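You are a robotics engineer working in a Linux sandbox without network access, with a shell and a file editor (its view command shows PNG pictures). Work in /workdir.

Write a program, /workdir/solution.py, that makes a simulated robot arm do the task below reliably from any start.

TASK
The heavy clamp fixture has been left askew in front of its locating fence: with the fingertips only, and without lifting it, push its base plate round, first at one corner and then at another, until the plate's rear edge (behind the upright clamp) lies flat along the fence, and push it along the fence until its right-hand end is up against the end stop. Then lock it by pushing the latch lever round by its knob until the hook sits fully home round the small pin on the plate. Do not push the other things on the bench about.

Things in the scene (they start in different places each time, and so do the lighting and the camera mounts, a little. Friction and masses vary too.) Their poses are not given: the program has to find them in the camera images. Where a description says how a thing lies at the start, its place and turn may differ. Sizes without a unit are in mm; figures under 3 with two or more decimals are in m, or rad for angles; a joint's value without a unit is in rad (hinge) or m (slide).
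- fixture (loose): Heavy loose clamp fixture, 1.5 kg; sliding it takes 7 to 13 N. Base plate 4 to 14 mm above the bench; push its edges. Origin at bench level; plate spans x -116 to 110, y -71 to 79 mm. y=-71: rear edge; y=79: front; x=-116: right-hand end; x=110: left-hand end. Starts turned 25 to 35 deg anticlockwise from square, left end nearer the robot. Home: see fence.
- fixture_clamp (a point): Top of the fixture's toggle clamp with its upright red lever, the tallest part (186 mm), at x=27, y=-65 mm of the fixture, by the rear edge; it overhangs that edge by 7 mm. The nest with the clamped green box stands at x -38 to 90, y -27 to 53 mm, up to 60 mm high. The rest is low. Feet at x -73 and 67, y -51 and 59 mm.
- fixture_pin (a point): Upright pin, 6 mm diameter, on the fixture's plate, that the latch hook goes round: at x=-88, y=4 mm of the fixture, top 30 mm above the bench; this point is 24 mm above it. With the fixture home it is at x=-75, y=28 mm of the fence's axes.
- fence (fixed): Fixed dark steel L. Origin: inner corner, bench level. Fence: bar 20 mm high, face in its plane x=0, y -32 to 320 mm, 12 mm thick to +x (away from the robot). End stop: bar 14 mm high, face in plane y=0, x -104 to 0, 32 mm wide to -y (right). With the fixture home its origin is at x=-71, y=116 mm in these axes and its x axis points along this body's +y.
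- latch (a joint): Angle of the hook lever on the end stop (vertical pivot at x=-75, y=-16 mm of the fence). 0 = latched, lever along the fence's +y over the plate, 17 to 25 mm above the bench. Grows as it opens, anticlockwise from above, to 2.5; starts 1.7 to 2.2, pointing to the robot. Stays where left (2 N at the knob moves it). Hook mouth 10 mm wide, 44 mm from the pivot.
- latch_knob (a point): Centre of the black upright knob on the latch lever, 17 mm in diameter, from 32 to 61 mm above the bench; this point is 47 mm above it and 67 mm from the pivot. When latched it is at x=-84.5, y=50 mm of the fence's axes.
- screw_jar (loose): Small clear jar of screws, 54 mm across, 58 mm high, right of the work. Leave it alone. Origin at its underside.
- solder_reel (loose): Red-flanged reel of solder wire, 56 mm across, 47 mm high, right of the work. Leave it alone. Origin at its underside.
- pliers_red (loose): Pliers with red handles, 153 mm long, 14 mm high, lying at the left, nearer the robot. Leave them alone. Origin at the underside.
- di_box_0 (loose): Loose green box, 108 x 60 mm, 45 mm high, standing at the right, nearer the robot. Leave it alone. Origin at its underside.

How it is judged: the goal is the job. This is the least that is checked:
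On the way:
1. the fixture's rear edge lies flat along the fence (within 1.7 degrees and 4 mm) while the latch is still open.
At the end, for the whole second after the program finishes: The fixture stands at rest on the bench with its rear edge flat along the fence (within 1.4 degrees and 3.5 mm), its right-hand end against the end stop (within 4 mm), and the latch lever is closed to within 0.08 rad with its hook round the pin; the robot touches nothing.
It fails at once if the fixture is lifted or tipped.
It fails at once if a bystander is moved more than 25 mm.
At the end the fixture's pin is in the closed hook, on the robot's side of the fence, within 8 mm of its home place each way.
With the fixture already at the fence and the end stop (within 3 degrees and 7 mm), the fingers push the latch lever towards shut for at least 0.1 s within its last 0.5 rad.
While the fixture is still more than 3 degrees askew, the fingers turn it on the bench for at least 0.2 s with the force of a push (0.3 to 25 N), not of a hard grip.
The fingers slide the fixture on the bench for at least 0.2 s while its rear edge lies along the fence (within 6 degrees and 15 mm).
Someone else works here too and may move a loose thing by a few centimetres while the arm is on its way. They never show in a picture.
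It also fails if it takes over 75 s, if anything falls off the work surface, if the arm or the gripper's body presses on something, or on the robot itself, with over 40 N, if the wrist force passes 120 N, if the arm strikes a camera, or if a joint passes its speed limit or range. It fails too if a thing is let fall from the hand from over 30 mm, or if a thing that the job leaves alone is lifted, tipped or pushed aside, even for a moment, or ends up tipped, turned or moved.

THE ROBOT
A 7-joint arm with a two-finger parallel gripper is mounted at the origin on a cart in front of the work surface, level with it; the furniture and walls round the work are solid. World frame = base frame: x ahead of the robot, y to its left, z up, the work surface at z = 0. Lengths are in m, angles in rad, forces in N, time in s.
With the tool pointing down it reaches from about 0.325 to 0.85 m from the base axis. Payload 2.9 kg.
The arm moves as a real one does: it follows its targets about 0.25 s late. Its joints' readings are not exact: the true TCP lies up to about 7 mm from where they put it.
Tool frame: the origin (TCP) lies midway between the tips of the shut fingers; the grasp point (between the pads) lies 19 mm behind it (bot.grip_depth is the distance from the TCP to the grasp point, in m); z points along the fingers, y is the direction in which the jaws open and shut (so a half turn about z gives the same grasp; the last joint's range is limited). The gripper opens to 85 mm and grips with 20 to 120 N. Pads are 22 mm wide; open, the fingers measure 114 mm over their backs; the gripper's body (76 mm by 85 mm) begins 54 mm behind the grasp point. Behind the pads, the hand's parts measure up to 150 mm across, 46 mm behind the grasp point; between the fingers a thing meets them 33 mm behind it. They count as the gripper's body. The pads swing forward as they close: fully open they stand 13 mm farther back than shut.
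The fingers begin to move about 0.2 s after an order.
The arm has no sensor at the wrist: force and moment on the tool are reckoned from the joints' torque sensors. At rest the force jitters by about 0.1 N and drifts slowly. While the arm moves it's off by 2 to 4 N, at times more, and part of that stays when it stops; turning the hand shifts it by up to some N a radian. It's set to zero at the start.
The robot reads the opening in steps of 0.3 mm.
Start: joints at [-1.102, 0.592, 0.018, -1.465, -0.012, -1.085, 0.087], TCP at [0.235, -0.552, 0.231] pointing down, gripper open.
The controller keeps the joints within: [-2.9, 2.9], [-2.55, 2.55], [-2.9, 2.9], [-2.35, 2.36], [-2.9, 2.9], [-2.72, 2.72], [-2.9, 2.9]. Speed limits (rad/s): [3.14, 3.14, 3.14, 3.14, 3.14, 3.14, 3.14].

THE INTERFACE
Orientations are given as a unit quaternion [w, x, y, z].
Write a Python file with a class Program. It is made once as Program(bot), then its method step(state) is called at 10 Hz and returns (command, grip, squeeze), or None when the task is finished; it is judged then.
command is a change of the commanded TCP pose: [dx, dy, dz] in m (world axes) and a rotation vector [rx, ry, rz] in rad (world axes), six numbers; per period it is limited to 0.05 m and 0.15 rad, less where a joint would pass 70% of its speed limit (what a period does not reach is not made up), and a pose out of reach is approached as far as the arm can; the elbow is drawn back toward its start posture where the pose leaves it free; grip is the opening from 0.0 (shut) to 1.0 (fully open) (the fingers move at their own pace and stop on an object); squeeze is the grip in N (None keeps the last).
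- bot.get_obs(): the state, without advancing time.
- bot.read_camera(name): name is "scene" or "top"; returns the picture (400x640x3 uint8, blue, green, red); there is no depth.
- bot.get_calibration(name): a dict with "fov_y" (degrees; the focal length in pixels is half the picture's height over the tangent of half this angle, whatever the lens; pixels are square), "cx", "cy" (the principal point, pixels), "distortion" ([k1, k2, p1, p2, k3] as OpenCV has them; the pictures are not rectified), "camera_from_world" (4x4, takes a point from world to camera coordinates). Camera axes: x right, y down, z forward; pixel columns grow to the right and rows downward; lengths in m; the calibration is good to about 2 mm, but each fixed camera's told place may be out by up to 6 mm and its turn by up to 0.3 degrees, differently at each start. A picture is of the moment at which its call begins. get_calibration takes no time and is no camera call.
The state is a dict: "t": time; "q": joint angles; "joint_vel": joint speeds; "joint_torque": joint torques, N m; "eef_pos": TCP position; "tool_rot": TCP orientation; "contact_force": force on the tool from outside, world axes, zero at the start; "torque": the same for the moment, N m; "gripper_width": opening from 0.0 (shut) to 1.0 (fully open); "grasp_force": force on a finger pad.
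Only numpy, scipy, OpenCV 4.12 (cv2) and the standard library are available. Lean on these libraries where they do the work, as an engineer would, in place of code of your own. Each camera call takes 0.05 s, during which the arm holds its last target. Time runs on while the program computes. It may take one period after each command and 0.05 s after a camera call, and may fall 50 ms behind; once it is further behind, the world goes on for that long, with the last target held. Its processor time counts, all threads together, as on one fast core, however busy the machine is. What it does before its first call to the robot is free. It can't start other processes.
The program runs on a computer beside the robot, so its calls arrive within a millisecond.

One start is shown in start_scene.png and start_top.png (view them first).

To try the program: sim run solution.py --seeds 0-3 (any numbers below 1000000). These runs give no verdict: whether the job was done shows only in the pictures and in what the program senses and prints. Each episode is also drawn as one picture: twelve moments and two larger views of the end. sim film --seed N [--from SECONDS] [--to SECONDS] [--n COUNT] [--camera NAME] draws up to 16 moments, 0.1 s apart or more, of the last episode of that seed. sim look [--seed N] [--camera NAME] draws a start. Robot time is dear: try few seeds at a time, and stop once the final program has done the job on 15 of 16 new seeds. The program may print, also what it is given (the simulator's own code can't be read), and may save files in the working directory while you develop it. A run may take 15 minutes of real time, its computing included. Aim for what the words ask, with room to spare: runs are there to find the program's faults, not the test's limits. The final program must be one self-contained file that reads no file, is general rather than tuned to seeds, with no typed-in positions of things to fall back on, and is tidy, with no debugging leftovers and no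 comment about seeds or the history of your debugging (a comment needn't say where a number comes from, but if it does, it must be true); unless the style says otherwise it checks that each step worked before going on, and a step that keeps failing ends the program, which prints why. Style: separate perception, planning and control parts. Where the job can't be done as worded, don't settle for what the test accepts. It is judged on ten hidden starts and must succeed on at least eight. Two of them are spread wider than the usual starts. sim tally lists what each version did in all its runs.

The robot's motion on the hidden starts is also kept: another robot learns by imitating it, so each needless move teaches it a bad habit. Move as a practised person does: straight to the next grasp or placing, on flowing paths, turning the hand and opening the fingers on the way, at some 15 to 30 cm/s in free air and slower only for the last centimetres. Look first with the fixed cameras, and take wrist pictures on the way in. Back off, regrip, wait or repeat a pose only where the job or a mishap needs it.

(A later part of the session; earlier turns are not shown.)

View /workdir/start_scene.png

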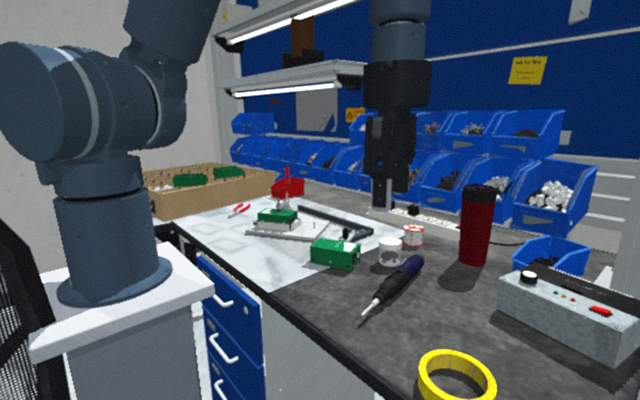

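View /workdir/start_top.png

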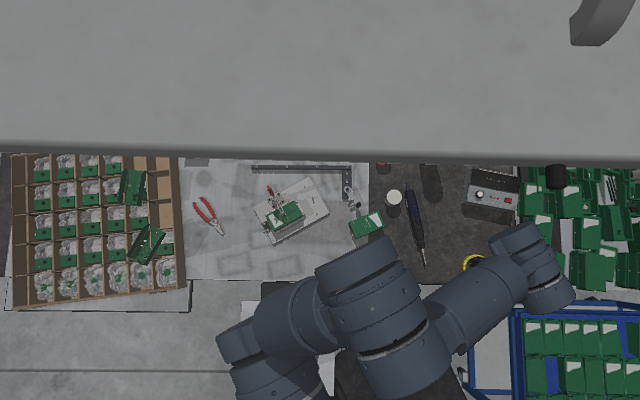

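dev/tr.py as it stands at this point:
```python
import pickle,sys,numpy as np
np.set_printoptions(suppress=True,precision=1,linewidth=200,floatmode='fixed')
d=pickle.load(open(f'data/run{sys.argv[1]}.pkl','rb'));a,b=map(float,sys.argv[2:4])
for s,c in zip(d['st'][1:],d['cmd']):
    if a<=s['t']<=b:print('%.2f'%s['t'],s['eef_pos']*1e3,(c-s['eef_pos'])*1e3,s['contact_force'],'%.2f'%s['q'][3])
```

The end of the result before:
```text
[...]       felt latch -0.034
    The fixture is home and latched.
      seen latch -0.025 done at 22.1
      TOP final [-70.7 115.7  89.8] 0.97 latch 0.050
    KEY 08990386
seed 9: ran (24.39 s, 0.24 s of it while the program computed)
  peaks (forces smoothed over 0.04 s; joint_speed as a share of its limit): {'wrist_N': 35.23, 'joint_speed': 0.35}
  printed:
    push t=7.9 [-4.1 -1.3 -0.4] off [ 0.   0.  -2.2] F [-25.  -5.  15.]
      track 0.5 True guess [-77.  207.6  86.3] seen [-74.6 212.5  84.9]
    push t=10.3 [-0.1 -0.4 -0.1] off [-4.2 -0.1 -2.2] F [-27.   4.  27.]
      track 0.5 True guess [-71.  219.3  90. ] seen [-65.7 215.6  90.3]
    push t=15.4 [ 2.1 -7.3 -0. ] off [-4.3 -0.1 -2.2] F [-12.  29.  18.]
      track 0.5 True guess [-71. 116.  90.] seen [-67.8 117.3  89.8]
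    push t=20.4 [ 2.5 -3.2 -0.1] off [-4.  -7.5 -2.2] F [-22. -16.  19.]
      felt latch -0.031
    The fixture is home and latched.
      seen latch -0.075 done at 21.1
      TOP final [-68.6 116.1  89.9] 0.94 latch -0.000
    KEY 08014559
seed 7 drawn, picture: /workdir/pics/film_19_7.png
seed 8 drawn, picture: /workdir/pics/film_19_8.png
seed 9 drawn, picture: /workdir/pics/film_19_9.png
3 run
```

```bash
cd /workdir; python3 dev/tr.py 8 13.8 22.2;echo; python3 dev/tr.py 7 1.8 6.2
cat > dev/v3.py <<'E'
import pickle,sys,cv2,numpy as np
rows=[]
for i in sys.argv[1:]:
    d=pickle.load(open(f'data/run{i}.pkl','rb'));T=[m for t,n,m in d['im'] if n=='top'];S=[m for t,n,m in d['im'] if n=='scene']
    z=lambda m,x,y:cv2.resize(m[y:y+100,x:x+150],None,fx=4,fy=4,interpolation=cv2.INTER_CUBIC)
    rows.append(np.hstack([z(T[-1],225,145),z(S[-2],235,155),z(S[-1],235,155)]))
cv2.imwrite('pics/a.png',np.vstack(rows))
E
python3 dev/v3.py 7 8 9
```

View /workdir/pics/a.png

```text
13.93 [459.0 158.5  42.5] [ 38.1   8.4 -15.6] [5.2 6.8 1.3] -2.04
14.08 [481.4 167.4  37.3] [ 17.6  -0.0 -24.9] [ 4.1  5.7 -0.3] -1.98
14.23 [493.3 169.9  25.9] [  5.7  -2.6 -22.1] [4.4 6.2 0.2] -1.94
14.38 [493.1 170.6  11.0] [ 6.2 -8.0 -7.3] [ 6.3  6.8 -0.1] -1.92
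14.48 [493.9 165.8   5.8] [ 5.6 -8.0 -2.1] [ 4.7  6.9 -0.2] -1.92
14.58 [497.4 163.0   4.8] [  2.4 -10.0  -1.1] [ 4.7  7.0 -0.5] -1.91
14.68 [498.4 160.2   4.9] [  1.7 -12.0  -1.1] [4.6 7.2 0.3] -1.91
14.78 [499.4 155.2   4.8] [  1.1 -11.8  -1.1] [ 5.3  6.6 -0.9] -1.91
14.88 [500.0 150.2   4.5] [  1.5 -14.5  -0.8] [ 4.5  6.7 -1.4] -1.91
14.98 [500.5 144.8   4.1] [  1.9 -17.1  -0.4] [ 4.7  7.5 -0.7] -1.91
15.08 [501.0 139.2   3.9] [  2.3 -19.4  -0.1] [3.0 9.2 2.8] -1.91
15.18 [501.6 131.7   3.8] [  2.7 -19.9  -0.0] [ 1.2 11.0  2.0] -1.91
15.28 [502.5 123.6   3.7] [  2.7 -19.7   0.0] [ 1.1 11.1  0.4] -1.91
15.38 [503.5 115.8   3.7] [  2.6 -19.2   0.1] [ 2.0 10.6 -1.6] -1.91
15.48 [504.2 107.9   3.6] [  2.4 -15.8   0.1] [ 1.1 11.0 -0.8] -1.91
15.58 [504.6 100.6   3.6] [  2.3 -11.2   0.2] [ 1.3 10.4  0.1] -1.91
15.68 [504.8  95.2   3.5] [ 2.4 -8.2  0.2] [ 1.2 10.7  0.5] -1.91
15.78 [505.5  91.6   3.5] [ 2.0 -7.1  0.2] [ 1.1 10.3  0.1] -1.91
15.88 [506.0  88.7   3.4] [ 1.8 -6.7  0.3] [ 1.1 10.5  0.8] -1.91
15.98 [506.4  86.1   3.4] [ 1.7 -6.7  0.3] [ 1.2 10.7 -0.8] -1.91
16.08 [506.9  83.6   3.4] [ 1.5 -6.6  0.4] [ 1.1  9.5 -1.2] -1.90
16.18 [507.4  81.5   3.3] [ 1.3 -6.9  0.4] [-1.0 15.6  0.9] -1.90
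16.28 [507.4  81.4   3.2] [ 1.5 -9.3  0.5] [-4.8 20.8  6.9] -1.90
16.38 [507.5  81.3   3.2] [  1.8 -11.7   0.6] [-8.6 27.9 12.3] -1.90
16.48 [507.5  81.2   3.1] [-0.4  8.1  0.6] [-12.1  35.1  17.3] -1.90
16.63 [507.8  81.4   3.1] [-1.2 11.1  1.2] [-7.5 19.4  7.0] -1.89
16.73 [510.3  82.0   3.6] [-11.6  10.9  14.0] [ 5.2  6.0 -0.7] -1.89
16.83 [509.0  85.3   4.5] [-20.2   7.0  29.4] [ 5.0  3.8 -1.2] -1.89
16.93 [503.4  89.6  11.0] [-26.9   0.6  44.0] [ 6.7  5.7 -2.3] -1.89
17.03 [494.1  90.6  27.1] [-25.7 -10.2  42.9] [ 5.0  6.1 -1.8] -1.91
17.13 [486.5  88.6  46.2] [-21.1 -26.6  31.6] [ 5.5  7.9 -0.3] -1.94
17.23 [479.5  83.4  62.2] [-12.7 -48.1  17.3] [ 4.1  7.6 -0.4] -1.96
17.33 [475.9  67.9  72.7] [ -7.0 -60.5   7.7] [5.5 7.7 0.7] -1.97
17.43 [474.0  43.8  77.9] [ -3.0 -64.3   3.3] [ 4.6  7.6 -0.0] -1.98
17.53 [474.3  18.2  80.1] [ -1.3 -66.6   2.1] [4.4 8.0 0.1] -1.99
17.63 [475.5  -8.7  81.2] [ -0.4 -67.6   1.8] [5.0 7.2 0.2] -1.99
17.73 [474.0 -36.4  81.3] [  3.2 -67.8   2.6] [ 4.9  7.7 -0.8] -1.99
17.83 [471.4 -63.8  81.1] [  7.8 -68.3   3.7] [ 4.0  7.5 -0.7] -1.99
17.93 [474.7 -91.4  83.4] [  6.7 -68.6   2.3] [ 4.4  7.7 -0.3] -1.97
18.03 [ 478.1 -119.3   86.5] [  5.2 -67.9   0.0] [ 4.4  8.7 -0.8] -1.95
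18.13 [ 481.5 -147.2   89.7] [  3.4 -61.1  -2.7] [4.4 7.6 0.1] -1.93
18.23 [ 483.1 -173.4   90.6] [  2.8 -47.6  -9.5] [ 4.4  7.4 -0.8] -1.91
18.33 [ 484.4 -195.5   89.7] [  1.7 -29.2 -23.7] [ 3.8  7.1 -0.4] -1.89
18.43 [ 484.8 -210.9   84.9] [  1.3 -13.8 -31.8] [4.3 6.3 0.4] -1.87
18.53 [ 481.9 -216.5   74.3] [  4.2  -8.3 -27.2] [2.4 6.6 1.2] -1.86
18.63 [ 485.5 -217.5   61.1] [  0.7  -7.2 -14.4] [3.9 6.5 0.2] -1.86
18.73 [ 485.0 -219.9   51.9] [-2.2 -1.4 -5.1] [ 4.1  8.1 -0.2] -1.85
18.83 [ 482.8 -225.8   48.7] [-3.4  7.9 -2.0] [3.0 7.2 0.0] -1.85
18.93 [ 481.0 -224.7   48.2] [-4.9 10.3 -1.4] [ 4.5  6.2 -0.3] -1.85
19.03 [ 479.9 -221.3   48.3] [-6.7 10.7 -1.6] [ 4.8  4.6 -0.7] -1.85
19.13 [ 477.9 -218.3   48.5] [-8.9 14.3 -1.7] [ 4.2  4.8 -0.1] -1.85
19.23 [ 475.9 -214.5   48.7] [-10.2  17.8  -2.0] [ 5.0  6.0 -1.3] -1.85
19.33 [ 473.9 -209.4   49.1] [-10.8  20.3  -2.4] [ 4.7  2.6 -0.9] -1.85
19.43 [ 470.5 -203.8   49.4] [-9.0 22.5 -2.6] [ 1.3  0.2 -1.1] -1.85
19.53 [ 467.5 -196.7   49.4] [-6.7 23.3 -2.7] [ 0.7  0.1 -0.7] -1.85
19.63 [ 465.0 -188.6   49.2] [-4.0 23.3 -2.5] [-1.6  1.4  1.1] -1.85
19.73 [ 463.2 -180.1   48.9] [-1.1 22.6 -2.1] [1.7 1.7 2.8] -1.85
19.83 [ 461.9 -171.3   48.2] [ 2.3 21.6 -1.5] [5.0 1.5 0.4] -1.85
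19.93 [ 462.1 -163.5   47.8] [ 4.9 21.2 -1.1] [1.2 2.0 2.0] -1.84
20.03 [ 464.9 -156.6   47.5] [ 5.9 21.4 -0.7] [-0.7  1.6 -0.1] -1.83
20.13 [ 468.9 -149.5   47.5] [ 6.4 21.0 -0.7] [ 1.8  1.6 -0.8] -1.82
20.23 [ 472.1 -142.1   47.4] [ 8.5 19.6 -0.7] [2.2 1.4 0.4] -1.81
20.33 [ 476.2 -135.3   47.3] [10.3 18.1 -0.6] [0.2 1.2 0.6] -1.79
20.43 [ 481.1 -128.9   47.3] [ 9.6 15.0 -0.5] [0.8 2.3 1.0] -1.77
20.53 [ 486.6 -123.6   47.1] [ 6.8 11.5 -0.4] [1.4 0.9 0.9] -1.76
20.63 [ 491.3 -119.9   47.0] [ 4.2  9.1 -0.2] [1.6 1.1 2.1] -1.74
20.73 [ 494.9 -117.5   47.0] [ 2.9  7.8 -0.3] [ 2.5 -0.8  0.6] -1.73
20.83 [ 497.6 -115.8   47.1] [ 2.3  7.3 -0.3] [ 2.3 -1.1  0.6] -1.72
20.93 [ 500.0 -114.1   47.1] [ 2.1  6.8 -0.4] [ 2.6 -0.7 -0.2] -1.72
21.03 [ 501.3 -113.2   47.3] [ 3.1  7.1 -0.5] [-0.6 -2.1 -2.7] -1.72
21.13 [ 501.3 -113.1   47.7] [ 5.3  8.2 -1.0] [-0.9 -2.4 -3.6] -1.71
21.23 [ 501.7 -112.4   47.2] [ 7.1  8.5 -0.5] [-6.7 -9.6  4.8] -1.71
21.33 [ 501.9 -111.9   46.8] [ 9.1  9.3 -0.1] [-11.2 -13.8  11.2] -1.71
21.43 [ 502.1 -111.5   46.4] [-8.1 -1.8  0.3] [-15.9 -18.3  17.7] -1.71
21.53 [ 501.9 -110.6   45.1] [-8.3 -2.9  5.2] [-12.7 -12.5  16.2] -1.71
21.63 [ 500.7 -107.5   44.2] [-8.4 -6.2 16.5] [ 4.8  0.5 -0.9] -1.72
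21.73 [ 497.2 -109.4   48.0] [-7.0 -4.6 30.0] [ 5.0  1.5 -0.9] -1.73
21.83 [ 496.7 -113.1   58.2] [-9.2 -1.4 41.7] [ 3.9  1.6 -2.7] -1.74
21.93 [ 495.1 -112.1   74.0] [-9.5 -2.8 42.2] [ 4.0  1.1 -1.9] -1.75
22.03 [ 493.6 -112.0   92.2] [-9.2 -3.1 33.1] [ 3.9  1.1 -1.4] -1.75
22.13 [ 491.2 -115.0  108.9] [-7.0 -0.1 18.8] [ 3.4  0.8 -0.5] -1.75

1.82 [ 261.4 -253.2  167.4] [  5.7  71.8 -19.6] [-1.3  0.3 -0.9] -2.20
1.97 [ 269.6 -216.5  159.8] [ -0.1  62.2 -17.7] [-0.3 -0.5  0.5] -2.23
2.12 [ 275.3 -186.3  155.1] [ -2.2  72.9 -21.7] [-1.5 -0.5  1.2] -2.25
2.27 [ 279.9 -150.6  147.4] [ -3.1  78.0 -22.9] [-1.1  0.0  0.7] -2.27
2.42 [ 283.6 -110.5  138.7] [ -3.1  78.7 -23.3] [-1.7  0.2  1.1] -2.29
2.57 [283.8 -69.1 130.5] [  0.3  78.1 -24.2] [-2.4  1.2  0.9] -2.30
2.72 [288.7 -28.2 121.3] [ -1.3  75.2 -29.2] [-0.7  1.8  0.5] -2.31
2.87 [293.9  15.0 109.7] [ -4.5  53.6 -43.3] [-1.0  1.6  1.4] -2.32
3.02 [296.6  47.3  91.6] [ -7.0  23.8 -51.9] [-2.4  1.0  1.8] -2.32
3.17 [297.7  63.5  67.3] [ -8.1   7.7 -49.9] [-1.2  1.1  0.1] -2.32
3.32 [296.5  68.6  42.5] [ -6.9   2.5 -33.6] [-2.1  1.0  0.2] -2.32
3.52 [292.8  68.8  21.3] [ -3.1   2.3 -13.2] [-2.2  0.0  1.8] -2.32
3.62 [290.6  67.9  16.4] [-1.0  3.3 -9.0] [-2.2  1.0  0.8] -2.32
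3.72 [288.5  67.0  13.6] [ 1.2  4.1 -7.1] [-2.8 -0.1 -0.2] -2.32
3.82 [289.1  67.3  11.7] [ 0.5  3.8 -6.0] [-2.3 -0.1 -0.2] -2.32
3.92 [290.0  67.7  10.2] [-0.3  3.4 -5.3] [-2.8  0.2  0.5] -2.31
4.02 [289.9  67.7   9.0] [-0.3  3.5 -4.8] [-2.1  0.9  0.4] -2.31
4.12 [289.9  67.7   7.9] [-0.2  3.5 -4.6] [-2.3  0.8  0.9] -2.31
4.22 [289.9  67.7   7.0] [-0.3  3.5 -4.4] [-2.8 -0.0  0.5] -2.30
4.32 [289.9  67.7   6.1] [-0.3  3.5 -4.4] [-3.0 -0.3  1.2] -2.30
4.42 [290.0  67.7   5.3] [-0.3  3.5 -4.3] [-2.5  0.2  1.1] -2.30
4.52 [290.0  67.7   4.4] [-0.3  3.5 -4.3] [-1.9  0.5  1.5] -2.29
4.62 [290.0  67.7   3.6] [-0.3  3.5 -4.3] [-2.0  1.1  1.2] -2.29
4.72 [290.0  67.7   2.8] [-0.3  3.5 -4.3] [-1.9  1.4  1.6] -2.29
4.82 [290.0  67.7   2.0] [-0.4  3.5 -4.3] [-2.2  0.9  2.4] -2.29
4.92 [290.0  67.7   1.2] [-0.4  3.5 -4.3] [-1.9  0.6  2.0] -2.28
5.02 [290.0  67.7   0.4] [-0.4  3.5 -4.3] [-1.9  0.5  2.5] -2.28
5.12 [290.0  67.6  -0.3] [-0.4  3.5 -4.4] [-2.0  1.4 10.0] -2.28
5.22 [290.0  67.6  -0.6] [-0.0  0.1  6.3] [-2.8  3.9 28.0] -2.28
5.32 [290.1  67.5  -0.5] [3.6 3.2 6.1] [-5.5  4.0 20.0] -2.28
5.42 [290.2  67.6  -0.3] [7.2 6.2 5.8] [-6.5  1.1 10.4] -2.27
5.52 [291.6  68.6  -0.1] [9.4 8.2 5.4] [-3.7 -0.2  1.5] -2.27
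5.62 [295.2  72.0   1.2] [9.5 7.9 4.0] [-3.4 -0.7  0.0] -2.27
5.72 [298.2  75.1   3.2] [9.8 8.3 1.9] [-2.2 -0.9  0.0] -2.26
5.82 [300.1  77.9   4.6] [12.5 11.8  0.3] [-3.3 -1.6 -1.4] -2.26
5.92 [303.7  81.9   4.9] [13.9 14.0 -0.2] [-6.3 -0.2 -1.4] -2.26
6.02 [310.4  88.0   5.3] [12.4 14.0 -0.8] [-5.1 -1.3 -0.9] -2.25
6.12 [316.4  94.5   5.9] [11.8 13.4 -1.6] [-4.8 -1.6 -1.7] -2.24
```

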